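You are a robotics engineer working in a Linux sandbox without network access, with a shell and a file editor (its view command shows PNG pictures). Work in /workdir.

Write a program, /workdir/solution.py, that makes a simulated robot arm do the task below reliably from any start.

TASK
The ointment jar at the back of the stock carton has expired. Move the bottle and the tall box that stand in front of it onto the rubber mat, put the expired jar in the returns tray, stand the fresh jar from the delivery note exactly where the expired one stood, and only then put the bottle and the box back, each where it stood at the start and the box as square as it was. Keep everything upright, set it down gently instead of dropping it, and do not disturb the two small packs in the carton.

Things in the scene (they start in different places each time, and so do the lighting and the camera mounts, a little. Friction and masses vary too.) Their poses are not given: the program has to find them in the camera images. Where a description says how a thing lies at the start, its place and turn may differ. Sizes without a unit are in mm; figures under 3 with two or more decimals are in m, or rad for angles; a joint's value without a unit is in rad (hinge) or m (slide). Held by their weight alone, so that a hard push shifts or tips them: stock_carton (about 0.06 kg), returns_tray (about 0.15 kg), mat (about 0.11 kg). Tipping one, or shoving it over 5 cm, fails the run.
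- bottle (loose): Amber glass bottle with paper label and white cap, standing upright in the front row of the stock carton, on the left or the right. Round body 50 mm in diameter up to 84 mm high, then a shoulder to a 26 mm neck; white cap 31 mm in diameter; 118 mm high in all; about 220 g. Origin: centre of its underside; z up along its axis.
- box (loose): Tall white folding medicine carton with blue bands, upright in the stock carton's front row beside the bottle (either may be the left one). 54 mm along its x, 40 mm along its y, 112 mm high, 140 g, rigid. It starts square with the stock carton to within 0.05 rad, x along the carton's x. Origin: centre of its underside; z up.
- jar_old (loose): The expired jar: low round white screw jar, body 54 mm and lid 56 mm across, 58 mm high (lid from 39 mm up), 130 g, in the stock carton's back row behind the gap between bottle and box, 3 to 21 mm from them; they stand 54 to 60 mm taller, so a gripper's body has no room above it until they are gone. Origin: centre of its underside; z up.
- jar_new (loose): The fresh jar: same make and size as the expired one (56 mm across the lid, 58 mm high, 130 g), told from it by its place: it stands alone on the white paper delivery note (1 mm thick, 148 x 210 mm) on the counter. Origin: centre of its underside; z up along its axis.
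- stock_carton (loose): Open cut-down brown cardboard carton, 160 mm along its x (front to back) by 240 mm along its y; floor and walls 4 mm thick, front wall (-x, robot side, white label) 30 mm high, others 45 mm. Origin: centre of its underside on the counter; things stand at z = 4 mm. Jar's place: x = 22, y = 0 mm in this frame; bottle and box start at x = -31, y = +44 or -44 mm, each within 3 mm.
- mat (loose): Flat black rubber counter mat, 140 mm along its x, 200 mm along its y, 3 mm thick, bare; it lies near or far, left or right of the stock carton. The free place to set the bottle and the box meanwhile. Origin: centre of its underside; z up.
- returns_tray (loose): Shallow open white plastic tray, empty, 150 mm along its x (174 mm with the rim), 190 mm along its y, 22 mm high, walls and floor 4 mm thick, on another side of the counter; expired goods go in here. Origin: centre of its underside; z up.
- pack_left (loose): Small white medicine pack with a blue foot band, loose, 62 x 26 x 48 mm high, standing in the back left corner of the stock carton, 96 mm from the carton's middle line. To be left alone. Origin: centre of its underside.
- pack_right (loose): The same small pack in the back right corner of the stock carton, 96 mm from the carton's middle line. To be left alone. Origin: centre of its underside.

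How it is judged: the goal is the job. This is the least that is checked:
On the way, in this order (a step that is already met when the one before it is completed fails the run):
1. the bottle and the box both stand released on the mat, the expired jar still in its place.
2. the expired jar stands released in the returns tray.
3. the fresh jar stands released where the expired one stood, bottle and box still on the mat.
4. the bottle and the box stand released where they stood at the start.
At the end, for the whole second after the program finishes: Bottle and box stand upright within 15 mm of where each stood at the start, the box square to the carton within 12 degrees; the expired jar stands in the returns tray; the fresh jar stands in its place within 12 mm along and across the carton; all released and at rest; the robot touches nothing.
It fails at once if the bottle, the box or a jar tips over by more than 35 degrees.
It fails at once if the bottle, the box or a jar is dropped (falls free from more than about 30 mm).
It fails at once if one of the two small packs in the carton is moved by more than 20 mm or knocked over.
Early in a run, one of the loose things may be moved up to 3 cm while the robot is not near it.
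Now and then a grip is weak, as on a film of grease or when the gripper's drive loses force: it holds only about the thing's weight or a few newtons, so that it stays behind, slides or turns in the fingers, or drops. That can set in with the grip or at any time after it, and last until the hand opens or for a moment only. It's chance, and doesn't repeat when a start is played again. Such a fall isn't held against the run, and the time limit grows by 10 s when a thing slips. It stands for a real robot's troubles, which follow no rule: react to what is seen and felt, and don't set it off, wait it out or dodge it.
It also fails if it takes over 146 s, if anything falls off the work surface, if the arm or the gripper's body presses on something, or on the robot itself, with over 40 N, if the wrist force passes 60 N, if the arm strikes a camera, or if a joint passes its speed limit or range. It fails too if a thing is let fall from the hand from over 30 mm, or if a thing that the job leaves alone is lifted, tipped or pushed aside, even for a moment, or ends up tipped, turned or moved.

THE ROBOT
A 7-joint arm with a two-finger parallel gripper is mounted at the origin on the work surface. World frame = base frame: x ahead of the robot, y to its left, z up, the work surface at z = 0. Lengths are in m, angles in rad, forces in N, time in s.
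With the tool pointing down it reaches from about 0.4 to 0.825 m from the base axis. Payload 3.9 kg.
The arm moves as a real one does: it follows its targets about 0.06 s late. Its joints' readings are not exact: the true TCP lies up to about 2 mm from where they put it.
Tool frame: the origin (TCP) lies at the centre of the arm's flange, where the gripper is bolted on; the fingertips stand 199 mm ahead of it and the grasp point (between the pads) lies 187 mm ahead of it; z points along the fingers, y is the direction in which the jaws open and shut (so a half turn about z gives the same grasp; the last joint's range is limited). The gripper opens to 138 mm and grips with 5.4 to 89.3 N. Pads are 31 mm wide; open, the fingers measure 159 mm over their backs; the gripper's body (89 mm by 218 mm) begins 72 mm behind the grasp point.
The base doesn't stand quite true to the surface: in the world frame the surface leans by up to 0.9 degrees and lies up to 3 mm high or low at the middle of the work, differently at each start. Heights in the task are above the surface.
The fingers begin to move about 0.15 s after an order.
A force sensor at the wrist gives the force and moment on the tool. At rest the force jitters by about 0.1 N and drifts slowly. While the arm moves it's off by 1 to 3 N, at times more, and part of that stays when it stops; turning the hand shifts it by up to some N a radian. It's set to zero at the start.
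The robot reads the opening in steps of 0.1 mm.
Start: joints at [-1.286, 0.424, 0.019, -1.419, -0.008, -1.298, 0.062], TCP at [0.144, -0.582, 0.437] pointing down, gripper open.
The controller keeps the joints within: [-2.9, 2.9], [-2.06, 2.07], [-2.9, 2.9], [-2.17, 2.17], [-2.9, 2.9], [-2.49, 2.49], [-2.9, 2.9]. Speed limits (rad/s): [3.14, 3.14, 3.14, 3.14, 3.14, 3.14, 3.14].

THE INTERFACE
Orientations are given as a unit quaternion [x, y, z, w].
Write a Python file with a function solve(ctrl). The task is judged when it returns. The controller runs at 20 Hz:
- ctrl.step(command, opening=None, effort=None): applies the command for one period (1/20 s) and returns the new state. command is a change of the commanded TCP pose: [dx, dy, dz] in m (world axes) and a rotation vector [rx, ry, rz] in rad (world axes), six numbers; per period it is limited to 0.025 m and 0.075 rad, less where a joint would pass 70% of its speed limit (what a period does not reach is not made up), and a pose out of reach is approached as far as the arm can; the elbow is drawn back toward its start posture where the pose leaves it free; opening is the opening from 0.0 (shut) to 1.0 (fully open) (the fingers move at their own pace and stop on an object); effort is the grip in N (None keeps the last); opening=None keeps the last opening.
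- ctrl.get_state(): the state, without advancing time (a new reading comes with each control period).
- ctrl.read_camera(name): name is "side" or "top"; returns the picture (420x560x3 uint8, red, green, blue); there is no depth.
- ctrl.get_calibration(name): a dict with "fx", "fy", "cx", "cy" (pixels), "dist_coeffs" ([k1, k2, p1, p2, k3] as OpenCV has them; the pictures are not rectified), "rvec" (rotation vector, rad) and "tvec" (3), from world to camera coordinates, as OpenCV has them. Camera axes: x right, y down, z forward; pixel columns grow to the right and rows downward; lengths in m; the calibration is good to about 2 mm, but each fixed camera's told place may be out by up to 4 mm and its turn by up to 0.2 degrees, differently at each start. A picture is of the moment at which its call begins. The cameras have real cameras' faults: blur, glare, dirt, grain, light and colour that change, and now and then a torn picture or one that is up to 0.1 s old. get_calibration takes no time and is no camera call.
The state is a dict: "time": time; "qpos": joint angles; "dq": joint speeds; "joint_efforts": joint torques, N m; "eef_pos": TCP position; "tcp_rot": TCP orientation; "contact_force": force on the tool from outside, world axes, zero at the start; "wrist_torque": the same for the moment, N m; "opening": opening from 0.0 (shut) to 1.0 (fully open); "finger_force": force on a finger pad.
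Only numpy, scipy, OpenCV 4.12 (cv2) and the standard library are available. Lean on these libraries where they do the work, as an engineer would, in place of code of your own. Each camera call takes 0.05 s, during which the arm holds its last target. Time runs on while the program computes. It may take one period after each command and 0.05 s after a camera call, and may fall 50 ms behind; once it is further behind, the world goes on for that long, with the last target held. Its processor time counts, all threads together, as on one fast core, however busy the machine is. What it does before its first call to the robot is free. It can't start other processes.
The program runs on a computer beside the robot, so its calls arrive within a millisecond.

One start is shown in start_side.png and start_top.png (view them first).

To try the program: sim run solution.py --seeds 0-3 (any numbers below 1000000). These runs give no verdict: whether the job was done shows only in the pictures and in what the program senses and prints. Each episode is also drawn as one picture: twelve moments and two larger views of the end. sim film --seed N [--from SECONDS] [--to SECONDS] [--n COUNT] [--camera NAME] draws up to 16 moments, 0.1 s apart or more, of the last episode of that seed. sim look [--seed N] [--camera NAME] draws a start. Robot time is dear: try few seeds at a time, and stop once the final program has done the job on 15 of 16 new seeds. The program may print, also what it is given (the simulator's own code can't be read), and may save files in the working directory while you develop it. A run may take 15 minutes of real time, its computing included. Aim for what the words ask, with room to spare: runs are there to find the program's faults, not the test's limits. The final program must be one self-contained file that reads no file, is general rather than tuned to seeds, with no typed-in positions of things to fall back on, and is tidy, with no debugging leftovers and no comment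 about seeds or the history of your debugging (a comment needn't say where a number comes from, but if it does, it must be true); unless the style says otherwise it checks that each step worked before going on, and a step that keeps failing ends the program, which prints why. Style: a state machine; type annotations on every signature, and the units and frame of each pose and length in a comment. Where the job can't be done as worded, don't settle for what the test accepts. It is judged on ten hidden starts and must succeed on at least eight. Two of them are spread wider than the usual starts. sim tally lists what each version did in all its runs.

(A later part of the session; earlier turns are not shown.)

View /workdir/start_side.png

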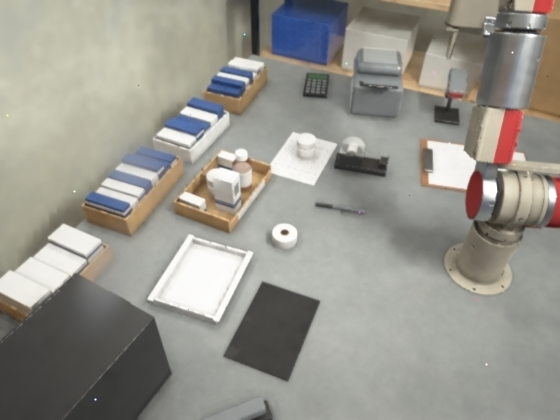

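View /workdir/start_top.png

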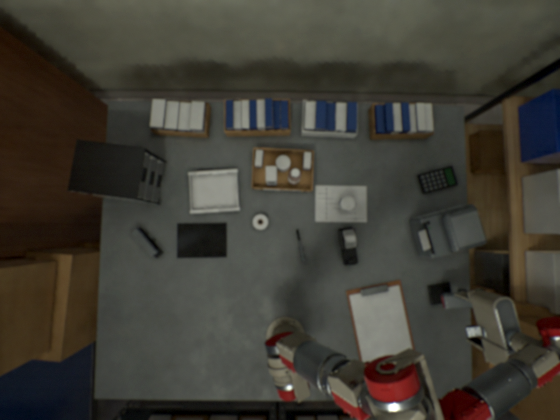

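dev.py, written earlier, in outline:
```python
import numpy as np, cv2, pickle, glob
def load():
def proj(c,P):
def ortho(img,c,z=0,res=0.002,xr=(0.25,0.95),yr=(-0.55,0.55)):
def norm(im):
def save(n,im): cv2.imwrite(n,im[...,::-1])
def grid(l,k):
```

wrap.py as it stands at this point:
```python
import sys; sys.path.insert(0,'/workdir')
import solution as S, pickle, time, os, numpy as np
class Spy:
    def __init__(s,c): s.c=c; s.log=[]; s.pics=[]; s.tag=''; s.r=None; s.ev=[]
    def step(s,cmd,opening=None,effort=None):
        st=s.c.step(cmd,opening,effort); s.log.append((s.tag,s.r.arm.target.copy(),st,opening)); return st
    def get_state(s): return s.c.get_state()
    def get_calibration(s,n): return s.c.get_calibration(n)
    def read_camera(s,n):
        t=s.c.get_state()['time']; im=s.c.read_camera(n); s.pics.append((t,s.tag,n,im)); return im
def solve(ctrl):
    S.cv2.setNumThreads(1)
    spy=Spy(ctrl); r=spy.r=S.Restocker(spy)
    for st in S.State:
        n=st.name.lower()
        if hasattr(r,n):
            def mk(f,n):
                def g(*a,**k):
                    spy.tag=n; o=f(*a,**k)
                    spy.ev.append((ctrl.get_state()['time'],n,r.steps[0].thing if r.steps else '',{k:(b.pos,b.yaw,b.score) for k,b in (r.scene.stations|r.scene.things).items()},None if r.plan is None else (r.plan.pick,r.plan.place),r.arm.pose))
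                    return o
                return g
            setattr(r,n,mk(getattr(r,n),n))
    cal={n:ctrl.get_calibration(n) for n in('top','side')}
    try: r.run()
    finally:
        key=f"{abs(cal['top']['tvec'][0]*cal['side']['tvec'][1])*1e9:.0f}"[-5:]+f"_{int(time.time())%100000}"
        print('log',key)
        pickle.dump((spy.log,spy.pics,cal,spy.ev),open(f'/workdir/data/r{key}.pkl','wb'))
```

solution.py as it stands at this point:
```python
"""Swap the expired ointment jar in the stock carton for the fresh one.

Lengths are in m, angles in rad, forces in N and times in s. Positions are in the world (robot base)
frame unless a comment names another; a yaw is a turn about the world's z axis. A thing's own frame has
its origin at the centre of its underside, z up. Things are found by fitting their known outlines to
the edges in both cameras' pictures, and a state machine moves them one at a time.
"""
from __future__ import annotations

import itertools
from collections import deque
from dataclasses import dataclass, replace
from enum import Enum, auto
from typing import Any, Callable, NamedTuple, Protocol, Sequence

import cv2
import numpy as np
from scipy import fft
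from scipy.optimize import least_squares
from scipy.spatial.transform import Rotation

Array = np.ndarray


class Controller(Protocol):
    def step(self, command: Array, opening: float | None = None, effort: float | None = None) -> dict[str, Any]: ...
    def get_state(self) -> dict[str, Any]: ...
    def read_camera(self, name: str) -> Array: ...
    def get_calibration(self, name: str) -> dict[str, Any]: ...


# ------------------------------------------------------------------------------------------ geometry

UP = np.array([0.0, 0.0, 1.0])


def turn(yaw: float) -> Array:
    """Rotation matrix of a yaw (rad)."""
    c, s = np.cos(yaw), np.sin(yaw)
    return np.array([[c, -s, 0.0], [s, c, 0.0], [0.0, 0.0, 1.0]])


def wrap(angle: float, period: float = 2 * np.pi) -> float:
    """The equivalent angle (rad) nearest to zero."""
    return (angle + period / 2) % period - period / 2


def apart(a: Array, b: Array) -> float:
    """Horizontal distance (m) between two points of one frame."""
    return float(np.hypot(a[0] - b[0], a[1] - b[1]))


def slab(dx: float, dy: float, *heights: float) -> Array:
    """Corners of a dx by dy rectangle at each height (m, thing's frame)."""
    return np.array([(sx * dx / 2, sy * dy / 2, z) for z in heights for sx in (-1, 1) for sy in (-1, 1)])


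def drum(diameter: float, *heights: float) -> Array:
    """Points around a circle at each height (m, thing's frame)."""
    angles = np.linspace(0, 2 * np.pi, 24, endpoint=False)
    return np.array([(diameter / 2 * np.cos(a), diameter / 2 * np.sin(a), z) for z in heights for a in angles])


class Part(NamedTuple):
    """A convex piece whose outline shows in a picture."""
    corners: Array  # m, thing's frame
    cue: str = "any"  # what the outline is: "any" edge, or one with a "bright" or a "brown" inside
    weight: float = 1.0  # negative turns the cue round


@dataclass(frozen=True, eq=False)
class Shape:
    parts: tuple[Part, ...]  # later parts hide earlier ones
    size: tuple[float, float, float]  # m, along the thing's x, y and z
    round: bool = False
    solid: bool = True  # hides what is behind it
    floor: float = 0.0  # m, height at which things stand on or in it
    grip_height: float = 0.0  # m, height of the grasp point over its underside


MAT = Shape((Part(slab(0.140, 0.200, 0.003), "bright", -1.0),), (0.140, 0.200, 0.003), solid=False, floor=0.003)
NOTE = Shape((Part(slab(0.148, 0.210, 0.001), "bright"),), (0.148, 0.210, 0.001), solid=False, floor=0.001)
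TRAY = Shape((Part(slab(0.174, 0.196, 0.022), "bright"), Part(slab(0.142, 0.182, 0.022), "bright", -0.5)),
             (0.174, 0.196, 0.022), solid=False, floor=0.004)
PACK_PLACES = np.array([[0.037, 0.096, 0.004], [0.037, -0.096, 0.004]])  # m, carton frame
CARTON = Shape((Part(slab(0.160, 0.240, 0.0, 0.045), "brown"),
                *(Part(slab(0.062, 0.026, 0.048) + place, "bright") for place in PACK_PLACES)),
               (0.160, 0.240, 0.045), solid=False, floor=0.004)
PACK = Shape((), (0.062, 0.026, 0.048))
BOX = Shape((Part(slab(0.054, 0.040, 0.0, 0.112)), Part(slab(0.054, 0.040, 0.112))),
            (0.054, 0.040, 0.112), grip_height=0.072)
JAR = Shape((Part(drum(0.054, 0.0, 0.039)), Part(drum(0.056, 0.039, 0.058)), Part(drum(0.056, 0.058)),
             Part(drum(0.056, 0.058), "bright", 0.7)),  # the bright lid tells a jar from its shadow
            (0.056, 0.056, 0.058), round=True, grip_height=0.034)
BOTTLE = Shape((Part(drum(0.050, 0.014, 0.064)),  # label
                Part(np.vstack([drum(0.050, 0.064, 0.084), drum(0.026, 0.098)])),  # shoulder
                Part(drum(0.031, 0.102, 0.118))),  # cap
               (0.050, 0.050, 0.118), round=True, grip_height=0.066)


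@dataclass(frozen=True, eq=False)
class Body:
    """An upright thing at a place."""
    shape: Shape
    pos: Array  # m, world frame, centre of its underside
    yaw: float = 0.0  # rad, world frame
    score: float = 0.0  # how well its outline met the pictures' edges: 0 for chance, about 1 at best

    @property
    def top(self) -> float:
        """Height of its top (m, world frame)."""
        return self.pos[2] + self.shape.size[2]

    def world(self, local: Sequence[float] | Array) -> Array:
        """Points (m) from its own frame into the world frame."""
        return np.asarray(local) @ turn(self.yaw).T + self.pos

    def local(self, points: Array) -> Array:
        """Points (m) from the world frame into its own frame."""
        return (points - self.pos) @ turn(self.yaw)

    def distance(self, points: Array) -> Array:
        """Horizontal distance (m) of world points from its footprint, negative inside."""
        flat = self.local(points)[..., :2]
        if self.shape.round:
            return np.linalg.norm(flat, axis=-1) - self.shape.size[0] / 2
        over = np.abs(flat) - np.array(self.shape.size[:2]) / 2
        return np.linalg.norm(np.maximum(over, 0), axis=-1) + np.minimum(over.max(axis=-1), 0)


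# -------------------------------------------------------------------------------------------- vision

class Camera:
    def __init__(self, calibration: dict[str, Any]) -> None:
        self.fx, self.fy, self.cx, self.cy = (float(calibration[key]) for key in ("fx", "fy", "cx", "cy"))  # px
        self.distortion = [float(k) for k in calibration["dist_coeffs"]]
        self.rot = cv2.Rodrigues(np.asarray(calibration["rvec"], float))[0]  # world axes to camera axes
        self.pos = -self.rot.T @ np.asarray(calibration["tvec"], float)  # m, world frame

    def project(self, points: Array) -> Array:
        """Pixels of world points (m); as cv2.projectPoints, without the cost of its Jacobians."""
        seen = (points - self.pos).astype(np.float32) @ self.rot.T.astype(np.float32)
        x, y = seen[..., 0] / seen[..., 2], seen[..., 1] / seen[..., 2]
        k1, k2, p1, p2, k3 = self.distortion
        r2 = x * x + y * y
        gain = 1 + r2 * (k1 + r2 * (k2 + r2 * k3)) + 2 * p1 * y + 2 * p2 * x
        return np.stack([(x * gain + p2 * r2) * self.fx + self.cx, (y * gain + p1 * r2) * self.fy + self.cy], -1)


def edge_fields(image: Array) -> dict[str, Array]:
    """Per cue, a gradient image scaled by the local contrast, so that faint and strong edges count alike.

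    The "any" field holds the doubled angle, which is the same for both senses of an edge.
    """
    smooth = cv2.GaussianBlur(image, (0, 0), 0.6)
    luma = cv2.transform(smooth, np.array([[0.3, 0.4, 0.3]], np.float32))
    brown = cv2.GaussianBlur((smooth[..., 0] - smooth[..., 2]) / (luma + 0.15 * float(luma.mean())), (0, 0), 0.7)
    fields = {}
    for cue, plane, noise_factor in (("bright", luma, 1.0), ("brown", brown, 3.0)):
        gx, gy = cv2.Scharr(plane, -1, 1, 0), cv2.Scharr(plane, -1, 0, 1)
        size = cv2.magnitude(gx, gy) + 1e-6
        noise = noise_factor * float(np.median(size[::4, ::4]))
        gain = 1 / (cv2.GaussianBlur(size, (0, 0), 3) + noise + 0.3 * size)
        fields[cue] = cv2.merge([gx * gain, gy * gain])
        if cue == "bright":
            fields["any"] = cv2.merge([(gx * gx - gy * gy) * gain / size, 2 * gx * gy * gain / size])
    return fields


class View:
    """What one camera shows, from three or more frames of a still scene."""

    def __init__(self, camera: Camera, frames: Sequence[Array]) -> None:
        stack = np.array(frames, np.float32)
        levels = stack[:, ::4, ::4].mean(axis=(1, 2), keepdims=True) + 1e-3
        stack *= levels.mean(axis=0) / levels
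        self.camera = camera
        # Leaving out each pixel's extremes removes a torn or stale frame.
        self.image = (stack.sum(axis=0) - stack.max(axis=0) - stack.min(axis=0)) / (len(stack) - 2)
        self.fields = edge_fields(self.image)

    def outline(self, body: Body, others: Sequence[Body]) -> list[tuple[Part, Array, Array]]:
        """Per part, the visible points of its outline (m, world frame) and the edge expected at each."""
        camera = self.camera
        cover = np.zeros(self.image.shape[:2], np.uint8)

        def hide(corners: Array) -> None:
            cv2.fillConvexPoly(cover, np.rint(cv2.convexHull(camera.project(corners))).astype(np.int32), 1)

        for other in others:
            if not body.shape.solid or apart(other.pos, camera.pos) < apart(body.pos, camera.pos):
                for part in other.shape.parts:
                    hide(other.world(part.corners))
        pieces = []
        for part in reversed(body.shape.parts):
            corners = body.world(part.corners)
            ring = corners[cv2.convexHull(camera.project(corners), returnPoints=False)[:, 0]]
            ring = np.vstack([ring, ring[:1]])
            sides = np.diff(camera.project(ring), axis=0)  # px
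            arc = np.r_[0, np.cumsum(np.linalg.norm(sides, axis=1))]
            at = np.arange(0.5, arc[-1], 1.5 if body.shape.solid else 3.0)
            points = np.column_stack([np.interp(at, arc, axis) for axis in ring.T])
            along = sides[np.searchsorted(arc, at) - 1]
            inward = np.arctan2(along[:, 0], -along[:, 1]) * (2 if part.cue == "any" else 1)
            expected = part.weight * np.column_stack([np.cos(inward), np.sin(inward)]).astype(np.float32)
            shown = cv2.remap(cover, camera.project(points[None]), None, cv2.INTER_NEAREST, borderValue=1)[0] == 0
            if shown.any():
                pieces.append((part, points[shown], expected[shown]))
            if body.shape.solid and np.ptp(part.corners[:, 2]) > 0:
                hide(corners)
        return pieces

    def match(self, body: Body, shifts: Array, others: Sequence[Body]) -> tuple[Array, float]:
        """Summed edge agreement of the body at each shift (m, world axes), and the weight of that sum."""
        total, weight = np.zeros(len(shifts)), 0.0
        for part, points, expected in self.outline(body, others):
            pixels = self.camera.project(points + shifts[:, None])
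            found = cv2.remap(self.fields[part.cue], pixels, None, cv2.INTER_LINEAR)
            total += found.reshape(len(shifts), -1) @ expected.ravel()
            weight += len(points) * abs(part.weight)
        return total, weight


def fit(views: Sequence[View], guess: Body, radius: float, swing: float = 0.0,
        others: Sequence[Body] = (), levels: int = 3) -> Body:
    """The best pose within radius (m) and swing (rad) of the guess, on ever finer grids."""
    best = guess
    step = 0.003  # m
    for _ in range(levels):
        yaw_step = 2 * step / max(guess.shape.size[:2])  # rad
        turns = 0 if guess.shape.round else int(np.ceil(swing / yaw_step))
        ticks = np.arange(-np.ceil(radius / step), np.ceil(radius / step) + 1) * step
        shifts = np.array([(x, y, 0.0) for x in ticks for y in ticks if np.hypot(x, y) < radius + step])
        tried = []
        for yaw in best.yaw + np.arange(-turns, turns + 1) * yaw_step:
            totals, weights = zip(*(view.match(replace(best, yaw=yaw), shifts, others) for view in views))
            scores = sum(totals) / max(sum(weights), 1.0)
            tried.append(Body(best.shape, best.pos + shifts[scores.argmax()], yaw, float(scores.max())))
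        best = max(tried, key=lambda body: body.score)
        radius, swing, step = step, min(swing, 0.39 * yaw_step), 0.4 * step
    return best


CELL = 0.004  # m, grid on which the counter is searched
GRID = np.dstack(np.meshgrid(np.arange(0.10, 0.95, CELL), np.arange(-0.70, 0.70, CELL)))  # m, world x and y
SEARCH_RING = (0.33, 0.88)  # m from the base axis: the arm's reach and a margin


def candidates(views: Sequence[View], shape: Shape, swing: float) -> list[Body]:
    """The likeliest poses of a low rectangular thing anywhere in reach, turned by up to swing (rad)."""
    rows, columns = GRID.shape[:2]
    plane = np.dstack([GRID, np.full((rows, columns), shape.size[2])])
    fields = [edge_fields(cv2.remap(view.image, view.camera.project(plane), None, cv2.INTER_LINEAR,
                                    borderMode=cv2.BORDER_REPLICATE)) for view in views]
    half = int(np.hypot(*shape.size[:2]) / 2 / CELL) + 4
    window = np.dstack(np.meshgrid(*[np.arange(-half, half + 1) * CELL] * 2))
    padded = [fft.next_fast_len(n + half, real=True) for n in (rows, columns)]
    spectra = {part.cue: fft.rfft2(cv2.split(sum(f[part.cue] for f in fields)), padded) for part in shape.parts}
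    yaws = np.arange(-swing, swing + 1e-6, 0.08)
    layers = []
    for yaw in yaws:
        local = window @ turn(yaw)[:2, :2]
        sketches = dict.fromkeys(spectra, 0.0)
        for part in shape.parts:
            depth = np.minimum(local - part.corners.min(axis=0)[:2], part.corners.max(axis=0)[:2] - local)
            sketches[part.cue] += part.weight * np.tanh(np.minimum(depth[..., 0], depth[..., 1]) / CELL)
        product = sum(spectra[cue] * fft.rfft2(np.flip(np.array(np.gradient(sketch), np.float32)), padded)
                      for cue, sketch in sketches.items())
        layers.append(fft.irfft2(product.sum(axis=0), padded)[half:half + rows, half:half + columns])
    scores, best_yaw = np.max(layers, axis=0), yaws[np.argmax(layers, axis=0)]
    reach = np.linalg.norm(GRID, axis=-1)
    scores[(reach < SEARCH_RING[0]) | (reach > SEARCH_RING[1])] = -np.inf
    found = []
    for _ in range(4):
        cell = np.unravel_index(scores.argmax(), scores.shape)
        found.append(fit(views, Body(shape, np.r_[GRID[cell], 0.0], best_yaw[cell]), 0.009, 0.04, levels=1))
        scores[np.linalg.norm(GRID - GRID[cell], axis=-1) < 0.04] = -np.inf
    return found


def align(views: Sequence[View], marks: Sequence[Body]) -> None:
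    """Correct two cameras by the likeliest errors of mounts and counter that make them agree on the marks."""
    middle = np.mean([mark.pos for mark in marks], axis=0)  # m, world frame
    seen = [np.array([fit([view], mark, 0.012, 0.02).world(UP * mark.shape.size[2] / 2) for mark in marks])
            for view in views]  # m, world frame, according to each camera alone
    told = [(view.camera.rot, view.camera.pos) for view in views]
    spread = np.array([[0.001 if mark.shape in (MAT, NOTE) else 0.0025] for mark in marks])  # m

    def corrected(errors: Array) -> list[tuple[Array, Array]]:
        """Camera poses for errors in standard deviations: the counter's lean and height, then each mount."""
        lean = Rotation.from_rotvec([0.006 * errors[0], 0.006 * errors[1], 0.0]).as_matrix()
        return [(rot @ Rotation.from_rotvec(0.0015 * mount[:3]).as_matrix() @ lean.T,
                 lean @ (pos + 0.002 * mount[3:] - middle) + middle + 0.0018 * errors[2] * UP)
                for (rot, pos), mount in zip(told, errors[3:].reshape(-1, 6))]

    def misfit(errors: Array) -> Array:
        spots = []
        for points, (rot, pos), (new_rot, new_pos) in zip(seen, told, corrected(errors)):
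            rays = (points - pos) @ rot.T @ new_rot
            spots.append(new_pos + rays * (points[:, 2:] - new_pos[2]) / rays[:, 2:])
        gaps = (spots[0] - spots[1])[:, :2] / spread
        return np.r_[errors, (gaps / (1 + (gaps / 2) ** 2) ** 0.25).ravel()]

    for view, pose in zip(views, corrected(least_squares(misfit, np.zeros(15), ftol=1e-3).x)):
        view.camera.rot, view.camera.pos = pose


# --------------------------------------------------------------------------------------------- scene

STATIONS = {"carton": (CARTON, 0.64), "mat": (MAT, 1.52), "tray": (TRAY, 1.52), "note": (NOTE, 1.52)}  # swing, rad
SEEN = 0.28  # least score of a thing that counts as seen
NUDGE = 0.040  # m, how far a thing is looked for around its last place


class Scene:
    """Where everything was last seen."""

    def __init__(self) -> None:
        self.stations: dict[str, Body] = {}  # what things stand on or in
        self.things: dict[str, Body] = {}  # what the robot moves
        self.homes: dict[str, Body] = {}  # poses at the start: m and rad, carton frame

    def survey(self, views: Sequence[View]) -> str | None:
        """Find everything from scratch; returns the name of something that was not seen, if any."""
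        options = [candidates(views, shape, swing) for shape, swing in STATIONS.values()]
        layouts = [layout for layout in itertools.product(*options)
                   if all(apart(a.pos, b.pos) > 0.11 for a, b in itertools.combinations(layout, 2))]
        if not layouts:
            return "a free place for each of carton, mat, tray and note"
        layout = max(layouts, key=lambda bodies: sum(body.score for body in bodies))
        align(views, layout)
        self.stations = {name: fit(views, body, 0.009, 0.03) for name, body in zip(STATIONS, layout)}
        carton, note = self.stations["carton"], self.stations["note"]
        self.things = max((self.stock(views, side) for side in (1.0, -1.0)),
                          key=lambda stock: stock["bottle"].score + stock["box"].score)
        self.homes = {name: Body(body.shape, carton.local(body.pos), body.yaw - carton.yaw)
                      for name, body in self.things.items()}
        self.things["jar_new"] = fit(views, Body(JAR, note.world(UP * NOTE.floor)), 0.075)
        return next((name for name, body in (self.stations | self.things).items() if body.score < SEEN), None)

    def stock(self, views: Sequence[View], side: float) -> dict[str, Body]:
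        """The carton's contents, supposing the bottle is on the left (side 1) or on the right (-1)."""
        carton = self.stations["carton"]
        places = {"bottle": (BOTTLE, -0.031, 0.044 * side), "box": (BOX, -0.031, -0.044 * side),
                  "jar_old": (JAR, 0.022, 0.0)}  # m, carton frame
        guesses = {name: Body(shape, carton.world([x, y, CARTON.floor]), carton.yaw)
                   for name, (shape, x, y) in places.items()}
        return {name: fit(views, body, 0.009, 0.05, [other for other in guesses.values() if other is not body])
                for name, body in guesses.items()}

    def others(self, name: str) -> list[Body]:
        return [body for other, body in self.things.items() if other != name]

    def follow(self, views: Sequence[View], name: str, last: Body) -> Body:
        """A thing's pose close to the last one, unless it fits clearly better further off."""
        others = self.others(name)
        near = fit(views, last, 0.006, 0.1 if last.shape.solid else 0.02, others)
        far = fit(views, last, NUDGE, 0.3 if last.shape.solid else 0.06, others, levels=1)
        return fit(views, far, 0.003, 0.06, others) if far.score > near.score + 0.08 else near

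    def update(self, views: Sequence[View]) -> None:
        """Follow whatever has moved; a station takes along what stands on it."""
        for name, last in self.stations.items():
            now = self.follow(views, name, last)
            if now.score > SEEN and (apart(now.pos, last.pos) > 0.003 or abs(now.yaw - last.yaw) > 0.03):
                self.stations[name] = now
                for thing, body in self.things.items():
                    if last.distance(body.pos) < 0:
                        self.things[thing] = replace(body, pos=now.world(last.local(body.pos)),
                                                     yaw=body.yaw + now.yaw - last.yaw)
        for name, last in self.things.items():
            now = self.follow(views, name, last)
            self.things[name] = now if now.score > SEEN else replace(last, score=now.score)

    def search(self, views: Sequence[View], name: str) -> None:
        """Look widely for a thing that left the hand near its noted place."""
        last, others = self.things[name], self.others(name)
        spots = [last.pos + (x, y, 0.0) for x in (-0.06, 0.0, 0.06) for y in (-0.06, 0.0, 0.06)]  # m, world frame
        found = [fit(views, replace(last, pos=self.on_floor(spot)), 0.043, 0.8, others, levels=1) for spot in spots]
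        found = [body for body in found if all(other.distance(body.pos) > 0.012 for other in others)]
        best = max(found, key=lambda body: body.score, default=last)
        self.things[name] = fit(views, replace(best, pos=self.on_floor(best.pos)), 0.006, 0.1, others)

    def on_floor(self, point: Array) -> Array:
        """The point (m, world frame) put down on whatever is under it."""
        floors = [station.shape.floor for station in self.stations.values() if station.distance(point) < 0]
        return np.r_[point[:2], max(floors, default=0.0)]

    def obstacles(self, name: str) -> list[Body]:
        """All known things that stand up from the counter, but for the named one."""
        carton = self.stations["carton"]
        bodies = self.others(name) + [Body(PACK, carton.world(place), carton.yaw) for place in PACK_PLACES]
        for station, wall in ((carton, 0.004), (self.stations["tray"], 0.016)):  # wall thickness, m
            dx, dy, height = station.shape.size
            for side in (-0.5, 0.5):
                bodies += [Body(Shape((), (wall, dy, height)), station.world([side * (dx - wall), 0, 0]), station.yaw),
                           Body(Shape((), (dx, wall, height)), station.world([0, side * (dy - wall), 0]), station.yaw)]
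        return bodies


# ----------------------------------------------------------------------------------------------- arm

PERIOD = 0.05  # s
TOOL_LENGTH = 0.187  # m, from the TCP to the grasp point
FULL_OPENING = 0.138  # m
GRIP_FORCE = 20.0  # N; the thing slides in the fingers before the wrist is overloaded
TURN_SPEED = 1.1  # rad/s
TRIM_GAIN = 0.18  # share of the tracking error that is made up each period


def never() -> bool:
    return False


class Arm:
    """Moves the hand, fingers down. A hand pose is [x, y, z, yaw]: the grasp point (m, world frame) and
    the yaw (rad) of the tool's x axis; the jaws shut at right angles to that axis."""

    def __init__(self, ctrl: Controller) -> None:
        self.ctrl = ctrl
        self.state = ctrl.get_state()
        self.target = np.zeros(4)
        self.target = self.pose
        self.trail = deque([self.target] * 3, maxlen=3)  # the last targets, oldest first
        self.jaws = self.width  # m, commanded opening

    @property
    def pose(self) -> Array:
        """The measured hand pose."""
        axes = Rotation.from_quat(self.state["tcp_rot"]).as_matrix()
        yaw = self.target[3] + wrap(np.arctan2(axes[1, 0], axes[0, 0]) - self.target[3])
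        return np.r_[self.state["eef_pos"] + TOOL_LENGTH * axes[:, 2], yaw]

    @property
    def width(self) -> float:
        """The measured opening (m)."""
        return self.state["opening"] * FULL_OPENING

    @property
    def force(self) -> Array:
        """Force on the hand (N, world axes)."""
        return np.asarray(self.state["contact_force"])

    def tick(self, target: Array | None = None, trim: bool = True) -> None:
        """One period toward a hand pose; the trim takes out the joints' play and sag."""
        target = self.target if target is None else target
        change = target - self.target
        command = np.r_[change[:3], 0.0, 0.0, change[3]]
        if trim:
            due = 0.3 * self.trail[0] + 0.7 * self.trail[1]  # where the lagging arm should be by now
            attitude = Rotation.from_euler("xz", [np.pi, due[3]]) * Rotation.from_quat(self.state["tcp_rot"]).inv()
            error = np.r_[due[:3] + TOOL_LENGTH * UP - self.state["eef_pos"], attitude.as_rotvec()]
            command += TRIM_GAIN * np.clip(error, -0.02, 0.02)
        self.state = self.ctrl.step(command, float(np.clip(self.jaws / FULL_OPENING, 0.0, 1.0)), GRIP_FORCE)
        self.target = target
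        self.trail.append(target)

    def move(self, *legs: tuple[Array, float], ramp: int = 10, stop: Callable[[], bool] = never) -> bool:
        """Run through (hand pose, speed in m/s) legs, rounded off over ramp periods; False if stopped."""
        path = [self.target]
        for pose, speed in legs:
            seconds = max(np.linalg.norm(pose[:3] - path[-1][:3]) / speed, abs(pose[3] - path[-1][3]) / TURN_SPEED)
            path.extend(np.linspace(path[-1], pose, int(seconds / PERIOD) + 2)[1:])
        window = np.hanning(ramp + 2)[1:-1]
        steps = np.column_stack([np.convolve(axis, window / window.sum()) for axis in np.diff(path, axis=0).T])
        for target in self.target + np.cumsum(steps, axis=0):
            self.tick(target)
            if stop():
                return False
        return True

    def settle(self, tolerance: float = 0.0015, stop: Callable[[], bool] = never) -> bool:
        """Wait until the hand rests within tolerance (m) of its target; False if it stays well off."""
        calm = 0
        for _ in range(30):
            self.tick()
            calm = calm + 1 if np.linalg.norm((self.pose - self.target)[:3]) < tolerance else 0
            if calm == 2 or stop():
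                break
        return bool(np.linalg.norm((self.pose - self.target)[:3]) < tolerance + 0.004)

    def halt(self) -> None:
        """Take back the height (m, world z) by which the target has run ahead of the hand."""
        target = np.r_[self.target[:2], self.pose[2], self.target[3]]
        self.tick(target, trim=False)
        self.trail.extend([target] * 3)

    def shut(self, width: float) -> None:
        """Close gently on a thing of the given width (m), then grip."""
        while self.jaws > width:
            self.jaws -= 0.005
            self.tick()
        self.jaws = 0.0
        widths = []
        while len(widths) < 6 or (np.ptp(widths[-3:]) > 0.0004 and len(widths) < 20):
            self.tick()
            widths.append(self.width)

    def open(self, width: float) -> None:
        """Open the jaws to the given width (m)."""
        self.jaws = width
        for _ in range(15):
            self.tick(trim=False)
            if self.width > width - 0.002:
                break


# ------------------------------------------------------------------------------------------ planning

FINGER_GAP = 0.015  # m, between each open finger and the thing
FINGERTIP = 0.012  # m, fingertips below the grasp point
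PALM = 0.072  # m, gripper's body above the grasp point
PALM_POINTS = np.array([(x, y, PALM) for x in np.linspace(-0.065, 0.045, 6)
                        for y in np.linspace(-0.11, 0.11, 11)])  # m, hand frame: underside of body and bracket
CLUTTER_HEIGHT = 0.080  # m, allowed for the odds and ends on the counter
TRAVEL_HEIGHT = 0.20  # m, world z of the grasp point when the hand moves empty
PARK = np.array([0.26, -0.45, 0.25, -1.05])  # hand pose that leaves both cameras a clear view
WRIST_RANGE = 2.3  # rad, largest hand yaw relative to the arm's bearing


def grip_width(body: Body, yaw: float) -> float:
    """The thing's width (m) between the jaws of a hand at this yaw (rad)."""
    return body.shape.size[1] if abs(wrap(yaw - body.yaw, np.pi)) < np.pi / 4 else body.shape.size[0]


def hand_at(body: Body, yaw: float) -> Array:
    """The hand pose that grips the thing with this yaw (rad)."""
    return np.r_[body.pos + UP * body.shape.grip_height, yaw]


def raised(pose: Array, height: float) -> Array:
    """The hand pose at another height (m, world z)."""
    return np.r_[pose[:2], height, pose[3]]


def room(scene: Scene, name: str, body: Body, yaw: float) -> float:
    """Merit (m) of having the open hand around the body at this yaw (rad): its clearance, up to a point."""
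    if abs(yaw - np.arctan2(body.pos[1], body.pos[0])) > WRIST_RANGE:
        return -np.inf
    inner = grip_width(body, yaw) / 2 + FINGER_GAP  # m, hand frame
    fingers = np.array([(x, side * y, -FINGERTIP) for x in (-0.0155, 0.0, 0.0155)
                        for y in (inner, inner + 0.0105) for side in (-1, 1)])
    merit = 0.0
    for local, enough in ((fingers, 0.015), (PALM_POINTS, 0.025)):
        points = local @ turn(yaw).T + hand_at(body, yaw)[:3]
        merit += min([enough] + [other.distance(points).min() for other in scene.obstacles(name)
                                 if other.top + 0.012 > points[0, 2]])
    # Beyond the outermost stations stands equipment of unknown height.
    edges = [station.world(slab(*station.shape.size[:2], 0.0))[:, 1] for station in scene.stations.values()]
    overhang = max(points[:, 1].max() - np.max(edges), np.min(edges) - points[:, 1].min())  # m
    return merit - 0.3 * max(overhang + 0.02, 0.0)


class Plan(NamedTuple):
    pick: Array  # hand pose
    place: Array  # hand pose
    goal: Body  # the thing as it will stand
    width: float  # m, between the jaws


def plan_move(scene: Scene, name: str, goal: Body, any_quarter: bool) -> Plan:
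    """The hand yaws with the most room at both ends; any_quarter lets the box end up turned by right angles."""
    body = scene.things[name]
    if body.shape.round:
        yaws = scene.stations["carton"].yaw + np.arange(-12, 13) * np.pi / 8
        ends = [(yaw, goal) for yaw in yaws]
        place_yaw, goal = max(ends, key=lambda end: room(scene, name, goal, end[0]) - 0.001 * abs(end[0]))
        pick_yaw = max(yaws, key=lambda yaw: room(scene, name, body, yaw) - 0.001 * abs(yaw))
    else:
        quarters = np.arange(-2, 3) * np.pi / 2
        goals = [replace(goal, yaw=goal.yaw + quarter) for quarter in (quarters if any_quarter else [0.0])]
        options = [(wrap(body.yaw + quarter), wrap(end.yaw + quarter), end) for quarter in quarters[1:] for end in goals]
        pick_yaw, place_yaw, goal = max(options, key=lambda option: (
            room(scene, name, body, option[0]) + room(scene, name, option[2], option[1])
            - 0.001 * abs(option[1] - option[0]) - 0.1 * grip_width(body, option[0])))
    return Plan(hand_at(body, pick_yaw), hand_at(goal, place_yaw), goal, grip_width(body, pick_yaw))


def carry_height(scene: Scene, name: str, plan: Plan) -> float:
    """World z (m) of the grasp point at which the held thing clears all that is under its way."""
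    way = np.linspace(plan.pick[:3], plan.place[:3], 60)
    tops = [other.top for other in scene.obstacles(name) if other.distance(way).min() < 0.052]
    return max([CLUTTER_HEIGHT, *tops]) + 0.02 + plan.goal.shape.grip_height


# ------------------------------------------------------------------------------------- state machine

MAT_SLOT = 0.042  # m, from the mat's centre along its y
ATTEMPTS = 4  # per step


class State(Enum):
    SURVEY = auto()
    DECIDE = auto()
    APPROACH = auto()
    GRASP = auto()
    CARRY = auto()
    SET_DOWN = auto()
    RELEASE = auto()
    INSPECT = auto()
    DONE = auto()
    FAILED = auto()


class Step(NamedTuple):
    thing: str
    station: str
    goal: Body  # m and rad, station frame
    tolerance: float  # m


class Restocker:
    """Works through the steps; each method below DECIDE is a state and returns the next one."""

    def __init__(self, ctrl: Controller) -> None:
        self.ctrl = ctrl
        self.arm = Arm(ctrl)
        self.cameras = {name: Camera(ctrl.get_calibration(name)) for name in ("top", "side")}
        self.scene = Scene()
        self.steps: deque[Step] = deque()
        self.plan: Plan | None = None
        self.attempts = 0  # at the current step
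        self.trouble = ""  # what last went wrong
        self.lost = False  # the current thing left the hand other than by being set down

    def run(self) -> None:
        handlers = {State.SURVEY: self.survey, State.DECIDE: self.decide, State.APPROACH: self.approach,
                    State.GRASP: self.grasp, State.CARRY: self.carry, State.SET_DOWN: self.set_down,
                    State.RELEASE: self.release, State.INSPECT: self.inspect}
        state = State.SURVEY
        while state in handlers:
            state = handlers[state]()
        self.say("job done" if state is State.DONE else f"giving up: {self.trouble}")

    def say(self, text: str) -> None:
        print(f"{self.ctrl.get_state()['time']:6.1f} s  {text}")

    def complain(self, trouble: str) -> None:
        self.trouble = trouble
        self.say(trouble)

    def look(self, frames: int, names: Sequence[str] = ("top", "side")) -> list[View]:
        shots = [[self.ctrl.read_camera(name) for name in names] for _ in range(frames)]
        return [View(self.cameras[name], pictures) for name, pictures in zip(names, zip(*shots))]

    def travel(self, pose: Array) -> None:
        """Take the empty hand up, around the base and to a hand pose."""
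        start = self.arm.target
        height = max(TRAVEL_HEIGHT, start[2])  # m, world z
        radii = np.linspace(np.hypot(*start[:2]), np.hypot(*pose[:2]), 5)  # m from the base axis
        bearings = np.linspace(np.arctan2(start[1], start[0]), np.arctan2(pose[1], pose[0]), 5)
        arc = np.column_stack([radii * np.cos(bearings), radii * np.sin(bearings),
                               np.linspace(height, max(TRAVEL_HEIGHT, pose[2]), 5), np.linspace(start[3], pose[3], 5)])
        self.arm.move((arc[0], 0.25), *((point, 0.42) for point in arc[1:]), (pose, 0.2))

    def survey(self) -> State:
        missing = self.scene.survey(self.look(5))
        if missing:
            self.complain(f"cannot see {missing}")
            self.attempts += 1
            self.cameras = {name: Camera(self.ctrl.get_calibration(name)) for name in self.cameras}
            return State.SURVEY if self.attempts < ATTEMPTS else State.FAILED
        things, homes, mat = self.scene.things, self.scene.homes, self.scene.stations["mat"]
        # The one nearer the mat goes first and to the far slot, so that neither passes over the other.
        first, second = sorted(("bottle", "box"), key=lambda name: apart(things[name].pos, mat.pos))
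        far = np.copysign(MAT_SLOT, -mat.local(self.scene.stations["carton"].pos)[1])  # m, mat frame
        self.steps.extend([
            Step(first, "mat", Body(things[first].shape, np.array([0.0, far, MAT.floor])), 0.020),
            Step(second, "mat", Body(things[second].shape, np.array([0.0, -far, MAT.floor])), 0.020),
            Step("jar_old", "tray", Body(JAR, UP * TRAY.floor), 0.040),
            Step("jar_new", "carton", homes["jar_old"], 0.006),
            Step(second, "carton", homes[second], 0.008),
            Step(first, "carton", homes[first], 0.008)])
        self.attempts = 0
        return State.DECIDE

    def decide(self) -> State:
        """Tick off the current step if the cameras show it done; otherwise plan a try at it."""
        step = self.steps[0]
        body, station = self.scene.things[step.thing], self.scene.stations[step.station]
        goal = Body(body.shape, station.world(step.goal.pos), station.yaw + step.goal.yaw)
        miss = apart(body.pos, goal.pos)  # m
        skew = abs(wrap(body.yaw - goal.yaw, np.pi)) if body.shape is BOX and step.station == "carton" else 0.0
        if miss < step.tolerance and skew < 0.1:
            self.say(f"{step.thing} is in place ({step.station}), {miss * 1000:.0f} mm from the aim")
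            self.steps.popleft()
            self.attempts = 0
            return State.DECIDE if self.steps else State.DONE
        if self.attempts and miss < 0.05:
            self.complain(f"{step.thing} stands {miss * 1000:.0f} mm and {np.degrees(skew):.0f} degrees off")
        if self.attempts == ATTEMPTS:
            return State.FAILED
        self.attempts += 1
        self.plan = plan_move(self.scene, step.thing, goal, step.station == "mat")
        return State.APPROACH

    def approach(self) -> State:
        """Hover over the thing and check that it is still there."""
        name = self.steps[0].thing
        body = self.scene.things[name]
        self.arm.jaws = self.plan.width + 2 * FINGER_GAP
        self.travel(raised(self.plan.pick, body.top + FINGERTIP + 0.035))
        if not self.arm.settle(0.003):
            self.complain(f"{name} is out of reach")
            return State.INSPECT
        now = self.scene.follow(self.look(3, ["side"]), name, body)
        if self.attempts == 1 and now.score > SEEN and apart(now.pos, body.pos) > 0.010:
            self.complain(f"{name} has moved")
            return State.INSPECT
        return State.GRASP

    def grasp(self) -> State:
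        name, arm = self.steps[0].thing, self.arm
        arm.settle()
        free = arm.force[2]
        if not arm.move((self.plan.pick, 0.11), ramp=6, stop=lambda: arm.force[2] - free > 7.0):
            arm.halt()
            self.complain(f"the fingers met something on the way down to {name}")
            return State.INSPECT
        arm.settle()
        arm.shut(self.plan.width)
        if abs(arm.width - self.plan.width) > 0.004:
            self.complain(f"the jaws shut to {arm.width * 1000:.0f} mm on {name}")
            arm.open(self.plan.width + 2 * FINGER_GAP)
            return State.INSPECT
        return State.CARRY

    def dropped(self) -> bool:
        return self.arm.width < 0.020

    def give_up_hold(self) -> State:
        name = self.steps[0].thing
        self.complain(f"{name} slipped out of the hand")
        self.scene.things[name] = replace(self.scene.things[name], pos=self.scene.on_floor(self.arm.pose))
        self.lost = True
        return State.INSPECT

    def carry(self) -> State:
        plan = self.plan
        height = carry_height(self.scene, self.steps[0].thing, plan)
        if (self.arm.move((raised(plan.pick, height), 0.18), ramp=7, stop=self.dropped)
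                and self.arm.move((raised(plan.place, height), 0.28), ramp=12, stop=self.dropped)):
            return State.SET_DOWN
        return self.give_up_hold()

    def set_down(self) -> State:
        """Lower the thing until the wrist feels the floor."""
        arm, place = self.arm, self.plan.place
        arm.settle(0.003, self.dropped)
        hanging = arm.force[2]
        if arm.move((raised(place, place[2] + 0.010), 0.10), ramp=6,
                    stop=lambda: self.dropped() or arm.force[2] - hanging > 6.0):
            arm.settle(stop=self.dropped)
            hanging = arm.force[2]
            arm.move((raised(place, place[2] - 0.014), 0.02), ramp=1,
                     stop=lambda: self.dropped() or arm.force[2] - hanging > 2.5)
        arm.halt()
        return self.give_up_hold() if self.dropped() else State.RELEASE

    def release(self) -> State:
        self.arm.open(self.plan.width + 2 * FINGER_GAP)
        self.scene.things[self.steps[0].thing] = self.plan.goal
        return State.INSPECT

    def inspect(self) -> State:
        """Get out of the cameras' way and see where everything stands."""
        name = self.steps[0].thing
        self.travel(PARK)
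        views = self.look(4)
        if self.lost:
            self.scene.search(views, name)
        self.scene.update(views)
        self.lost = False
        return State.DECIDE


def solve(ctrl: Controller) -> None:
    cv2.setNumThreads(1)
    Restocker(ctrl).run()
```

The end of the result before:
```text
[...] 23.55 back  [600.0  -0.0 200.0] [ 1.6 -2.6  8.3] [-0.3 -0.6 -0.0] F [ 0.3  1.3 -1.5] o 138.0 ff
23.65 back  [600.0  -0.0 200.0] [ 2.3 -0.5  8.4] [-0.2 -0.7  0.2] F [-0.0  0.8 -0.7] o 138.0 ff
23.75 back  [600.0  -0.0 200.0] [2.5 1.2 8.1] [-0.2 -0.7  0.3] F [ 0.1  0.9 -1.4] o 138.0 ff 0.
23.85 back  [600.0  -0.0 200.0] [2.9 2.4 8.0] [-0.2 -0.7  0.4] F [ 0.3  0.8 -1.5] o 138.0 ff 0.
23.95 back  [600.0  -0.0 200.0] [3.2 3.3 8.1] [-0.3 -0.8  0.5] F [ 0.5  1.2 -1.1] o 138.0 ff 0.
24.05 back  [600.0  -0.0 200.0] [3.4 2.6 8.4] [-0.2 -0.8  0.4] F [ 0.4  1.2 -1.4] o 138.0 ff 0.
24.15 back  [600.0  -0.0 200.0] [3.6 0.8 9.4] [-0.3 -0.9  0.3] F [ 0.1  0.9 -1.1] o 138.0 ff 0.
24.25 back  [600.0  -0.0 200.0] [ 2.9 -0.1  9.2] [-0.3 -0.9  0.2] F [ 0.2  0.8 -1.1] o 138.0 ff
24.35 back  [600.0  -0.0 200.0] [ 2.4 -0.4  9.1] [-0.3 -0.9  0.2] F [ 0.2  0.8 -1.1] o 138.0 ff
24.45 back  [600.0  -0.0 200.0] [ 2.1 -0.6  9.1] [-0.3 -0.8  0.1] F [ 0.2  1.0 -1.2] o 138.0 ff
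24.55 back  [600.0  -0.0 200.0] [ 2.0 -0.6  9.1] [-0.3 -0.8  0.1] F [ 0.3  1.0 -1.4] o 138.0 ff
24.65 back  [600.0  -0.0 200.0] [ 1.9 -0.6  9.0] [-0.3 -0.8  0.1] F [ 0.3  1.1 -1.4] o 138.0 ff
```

```bash
cd /workdir; cat > t9.py <<'E'
from dev import *
from scipy.spatial.transform import Rotation as Ro
from scipy.optimize import least_squares
np.set_printoptions(precision=4,suppress=True,linewidth=200)
for d in load(): s=d['state']; print(s['eef_pos'],s['qpos'],s['dq'].round(2))
log=pickle.load(open(glob.glob('data/r44820*')[0],'rb'))[0][::10]
def fk(q,p):
    R=np.eye(3);x=np.array([0,0,p[0]])
    rz=lambda a:Ro.from_euler('z',a).as_matrix(); ry=lambda a:Ro.from_euler('y',a).as_matrix()
    R=rz(q[0])@ry(q[1]); x=x+R@[0,0,p[1]]; R=R@rz(q[2]); x=x+R@[p[4],0,0]; R=R@ry(-q[3]); x=x+R@[p[5],0,p[2]]; R=R@rz(q[4])@ry(-q[5]); return x+R@[0,0,p[3]]
r=least_squares(lambda p:np.concatenate([fk(l[2]['qpos'],p)-l[2]['eef_pos'] for l in log]),[.3,.4,.4,.1,0,0]);print(r.x,np.abs(r.fun).max())
p=r.x
for z in(.035,.07,.1,.2,.25):
    dz=z+.187+p[3]-p[0]; dmin=np.sqrt(p[1]**2+p[2]**2+2*p[1]*p[2]*np.cos(2.17)); print(z,np.sqrt(dmin**2-dz**2),np.sqrt((p[1]+p[2])**2-dz**2))
E
python3 t9.py
```

```text
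[ 0.1504 -0.5809  0.4366] [-1.2822  0.4243  0.0262 -1.4198 -0.0032 -1.2991  0.0593] [-0. -0. -0.  0.  0.  0.  0.]
[ 0.1451 -0.5828  0.4283] [-1.2908  0.4334  0.0259 -1.4275 -0.0057 -1.2946  0.065 ] [-0.   -0.03 -0.    0.03 -0.01  0.03 -0.  ]
[ 0.15   -0.5795  0.4334] [-1.2821  0.4244  0.0262 -1.428  -0.0036 -1.2946  0.0626] [ 0.    0.   -0.   -0.   -0.01 -0.   -0.01]
[ 0.1508 -0.5811  0.4282] [-1.2815  0.4334  0.0262 -1.4276 -0.0036 -1.2956  0.0587] [ 0.01 -0.04  0.    0.02  0.01  0.02 -0.  ]
[ 0.1458 -0.5845  0.4307] [-1.291   0.4338  0.0259 -1.4205 -0.0037 -1.2947  0.0619] [-0.   -0.01 -0.    0.01 -0.    0.01  0.  ]
[ 0.1507 -0.5813  0.4282] [-1.2817  0.4333  0.026  -1.4277 -0.0034 -1.2943  0.0642] [-0.01 -0.04 -0.01  0.04 -0.01 -0.01  0.  ]
[ 0.1508 -0.5812  0.4283] [-1.2814  0.4333  0.0265 -1.4277 -0.0055 -1.2948  0.062 ] [ 0.   -0.03 -0.01  0.03 -0.02  0.   -0.01]
[ 0.1446 -0.5809  0.4335] [-1.2912  0.4244  0.0259 -1.428  -0.0034 -1.295   0.0593] [ 0. -0.  0.  0.  0. -0. -0.]
[ 0.1454 -0.5847  0.4308] [-1.2912  0.4338  0.0259 -1.4204 -0.0056 -1.2946  0.0648] [-0.   -0.01 -0.01  0.01 -0.01  0.01  0.  ]
[ 0.1445 -0.5811  0.4335] [-1.2913  0.4244  0.0258 -1.4279 -0.0036 -1.2939  0.0593] [ 0. -0.  0. -0.  0.  0. -0.]
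[ 0.1449 -0.5827  0.4284] [-1.2911  0.4334  0.0261 -1.4274 -0.0057 -1.296   0.0654] [ 0.   -0.04 -0.01  0.02 -0.01  0.01  0.  ]
[ 0.1497 -0.5796  0.4335] [-1.282   0.4244  0.026  -1.428  -0.0054 -1.2951  0.0622] [ 0.   -0.   -0.   -0.   -0.01 -0.01 -0.  ]
[ 0.1495 -0.5797  0.4335] [-1.2825  0.4244  0.026  -1.428  -0.0053 -1.2945  0.0659] [-0. -0. -0.  0. -0.  0. -0.]
[ 0.1448 -0.5825  0.4283] [-1.2911  0.4334  0.0259 -1.4277 -0.0055 -1.2968  0.0658] [ 0.   -0.04 -0.    0.02 -0.01  0.01  0.  ]
[-0.6222  0.5403  0.4158 -0.6938 -0.0162  0.0215] 0.05223899965889339
0.035 0.43449878628871913 0.9442197471339311
0.07 0.4207571182236651 0.9379756330135544
0.1 0.4062177479502241 0.9315441988124055
0.2 0.33456520958199887 0.9026049052902059
0.25 0.2790956642785665 0.883547466416145
```

```bash
cd /workdir; python3 - <<'E'
s=open('solution.py').read()
a=s.index('TRIM_GAIN = '); b=s.index('def never')
s=s[:a]+'''SWAY = 14  # periods in one swing of the arm about its base; speeding up over that long leaves it still


'''+s[b:]
s=s.replace('''        self.trail = deque([self.target] * 3, maxlen=3)  # the last targets, oldest first
''','''        self.trims = 0  # readings taken so far of the offset between target and hand
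''')
a=s.index('    def tick('); b=s.index('    def shut(')
s=s[:a]+'''    def tick(self, target: Array | None = None, trim: Array | float = 0.0) -> None:
        """One period toward a hand pose, with a further change of the TCP (m and rad, world axes)."""
        target = self.target if target is None else target
        change = target - self.target
        self.state = self.ctrl.step(np.r_[change[:3], 0.0, 0.0, change[3]] + trim,
                                    float(np.clip(self.jaws / FULL_OPENING, 0.0, 1.0)), GRIP_FORCE)
        self.target = target

    def move(self, poses: Array, speed: float, ramp: int, stop: Callable[[], bool] = never) -> bool:
        """Run through one or more hand poses at speed (m/s), reached over ramp periods; False if stopped."""
        corners = np.vstack([self.target, poses])
        legs = np.diff(corners, axis=0)
        seconds = np.maximum(np.linalg.norm(legs[:, :3], axis=1) / speed, np.abs(legs[:, 3]) / TURN_SPEED)
        times = np.r_[0.0, np.cumsum(seconds + 1e-6)]
        ticks = np.linspace(0.0, times[-1], int(times[-1] / PERIOD) + 2)
        window = np.convolve(np.ones(ramp) / ramp, np.ones(2) / 2)
        steps = np.column_stack([np.convolve(np.diff(np.interp(ticks, times, axis)), window) for axis in corners.T])
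        for target in self.target + np.cumsum(steps, axis=0):
            self.tick(target)
            if stop():
                return False
        return True

    def settle(self, tolerance: float, stop: Callable[[], bool] = never) -> bool:
        """Wait until the hand stays within tolerance (m) of its target; False if it is left well off.

        Meanwhile the mean offset is trimmed away, with a gain that soon falls too low to excite the sway.
        """
        misses: list[float] = []
        while len(misses) < 40 and not stop():
            attitude = Rotation.from_euler("xz", [np.pi, self.target[3]])
            error = np.r_[self.target[:3] + TOOL_LENGTH * UP - self.state["eef_pos"],
                          (attitude * Rotation.from_quat(self.state["tcp_rot"]).inv()).as_rotvec()]
            self.trims += 1
            self.tick(trim=error * max(1.5 / (self.trims + 12), 0.015))
            misses.append(float(np.linalg.norm((self.pose - self.target)[:3])))
            if self.trims > 25 and len(misses) >= 4 and max(misses[-4:]) < tolerance:
                break
        return min(misses[-8:], default=0.0) < 0.008

    def halt(self) -> None:
        """Take back the height by which the target has run ahead of the hand."""
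        self.tick(raised(self.target, self.pose[2]))

'''+s[b:]
s=s.replace("self.tick(trim=False)","self.tick()")
r='''def raised(pose: Array, height: float) -> Array:
    """The hand pose at another height (m, world z)."""
    return np.r_[pose[:2], height, pose[3]]


'''
s=s.replace(r,'').replace("class Arm:",r+"class Arm:")
s=s.replace("TRAVEL_HEIGHT = 0.20","TRAVEL_HEIGHT = 0.18")
a=s.index('        start = self.arm.target\n'); b=s.index('    def survey(self) -> State')
s=s[:a]+'''        if self.arm.target[2] < TRAVEL_HEIGHT - 0.001:
            self.arm.move(raised(self.arm.target, TRAVEL_HEIGHT), 0.3, 5)
        ends = np.array([self.arm.target, pose])
        polar = np.column_stack([np.hypot(ends[:, 0], ends[:, 1]), np.arctan2(ends[:, 1], ends[:, 0]), ends[:, 2:]])
        radii, bearings, heights, yaws = np.linspace(*polar, 12)[1:].T
        self.arm.move(np.column_stack([radii * np.cos(bearings), radii * np.sin(bearings), heights, yaws]), 0.47, SWAY)

'''+s[b:]
s=s.replace("self.travel(raised(self.plan.pick, body.top + FINGERTIP + 0.035))\n        if not self.arm.settle(0.003):\n            self.complain(f\"{name} is out of reach\")\n            return State.INSPECT\n","self.travel(raised(self.plan.pick, TRAVEL_HEIGHT))\n")
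s=s.replace("        arm.settle()\n        free = arm.force[2]\n        if not arm.move((self.plan.pick, 0.11), ramp=6, stop=","        if not arm.settle(0.004):\n            self.complain(f\"{name} is out of reach\")\n            return State.INSPECT\n        free = arm.force[2]\n        if not arm.move(self.plan.pick, 0.12, 5, stop=")
s=s.replace("        arm.settle()\n        arm.shut","        arm.settle(0.002)\n        arm.shut")
s=s.replace("move((raised(plan.pick, height), 0.18), ramp=7, stop=self.dropped)","move(raised(plan.pick, height), 0.18, 5, self.dropped)")
s=s.replace("move((raised(plan.place, height), 0.28), ramp=12, stop=self.dropped)","move(raised(plan.place, height), 0.28, SWAY, self.dropped)")
s=s.replace("arm.settle(0.003, self.dropped)","arm.settle(0.005, self.dropped)")
s=s.replace("move((raised(place, place[2] + 0.010), 0.10), ramp=6,","move(raised(place, place[2] + 0.010), 0.10, 5,")
s=s.replace("arm.settle(stop=self.dropped)","arm.settle(0.002, self.dropped)")
s=s.replace("move((raised(place, place[2] - 0.014), 0.02), ramp=1,","move(raised(place, place[2] - 0.014), 0.02, 1,")
open('solution.py','w').write(s)
w=open('wrap.py').read()
w=w.replace("t=s.c.get_state()['time']; im=s.c.read_camera(n); s.pics.append((t,s.tag,n,im)); return im","return s.c.read_camera(n)")
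w=w.replace("    cal={n","""    look=r.look
    def lk(*a,**k):
        t=ctrl.get_state()['time']; V=look(*a,**k); spy.pics.append((t,spy.tag,[(v.camera.rot,v.camera.pos,v.image.astype(np.float16)) for v in V])); return V
    r.look=lk
    cal={n""")
open('wrap.py','w').write(w)
E
rm data/r[0-9]*; time sim run wrap.py --seeds 1-4
```

```text
seed 1: ran (113.33 s, 3.58 s of it while the program computed)
  peaks (forces smoothed over 0.04 s; joint_speed as a share of its limit): {'wrist_N': 6.17, 'joint_speed': 0.25}
  printed:
      19.0 s  bottle stands 28 mm and 0 degrees off
      34.0 s  bottle is in place (mat), 1 mm from the aim
      48.0 s  box is in place (mat), 7 mm from the aim
      61.4 s  jar_old is in place (tray), 9 mm from the aim
      74.9 s  jar_new stands 8 mm and 0 degrees off
      87.2 s  jar_new stands 8 mm and 0 degrees off
      99.6 s  jar_new stands 9 mm and 0 degrees off
     111.9 s  jar_new stands 8 mm and 0 degrees off
     111.9 s  giving up: jar_new stands 8 mm and 0 degrees off
    log 55952_23569
seed 2: ran (98.17 s, 3.17 s of it while the program computed)
  peaks (forces smoothed over 0.04 s; joint_speed as a share of its limit): {'wrist_N': 6.63, 'joint_speed': 0.4}
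  printed:
      16.9 s  bottle is in place (mat), 4 mm from the aim
      30.4 s  box is in place (mat), 8 mm from the aim
      44.5 s  jar_old is in place (tray), 12 mm from the aim
      58.4 s  jar_new is in place (carton), 5 mm from the aim
      71.7 s  box stands 10 mm and 1 degrees off
      84.2 s  box is in place (carton), 5 mm from the aim
      96.7 s  bottle is in place (carton), 1 mm from the aim
      96.7 s  job done
    log 54344_23552
seed 3: ran (100.72 s, 3.42 s of it while the program computed)
  peaks (forces smoothed over 0.04 s; joint_speed as a share of its limit): {'wrist_N': 7.9, 'joint_speed': 0.48}
  printed:
      16.4 s  bottle stands 22 mm and 0 degrees off
      27.1 s  bottle is in place (mat), 1 mm from the aim
      42.0 s  box is in place (mat), 4 mm from the aim
      56.8 s  jar_old is in place (tray), 4 mm from the aim
      72.3 s  jar_new is in place (carton), 1 mm from the aim
      86.6 s  box is in place (carton), 2 mm from the aim
      99.3 s  bottle is in place (carton), 0 mm from the aim
      99.3 s  job done
    log 12450_23547
seed 4: ran (89.08 s, 3.13 s of it while the program computed)
  peaks (forces smoothed over 0.04 s; joint_speed as a share of its limit): {'wrist_N': 6.28, 'joint_speed': 0.48}
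  printed:
      17.5 s  bottle is in place (mat), 13 mm from the aim
      31.5 s  box is in place (mat), 5 mm from the aim
      47.1 s  jar_old is in place (tray), 5 mm from the aim
      60.1 s  jar_new is in place (carton), 1 mm from the aim
      73.0 s  box is in place (carton), 3 mm from the aim
      87.7 s  bottle is in place (carton), 2 mm from the aim
      87.7 s  job done
    log 25394_23546
seed 1 drawn, picture: /workdir/pics/film_24_1.png
seed 2 drawn, picture: /workdir/pics/film_24_2.png
seed 3 drawn, picture: /workdir/pics/film_24_3.png
seed 4 drawn, picture: /workdir/pics/film_24_4.png
4 run

real	2m18.388s
user	0m0.033s
sys	0m0.010s
```

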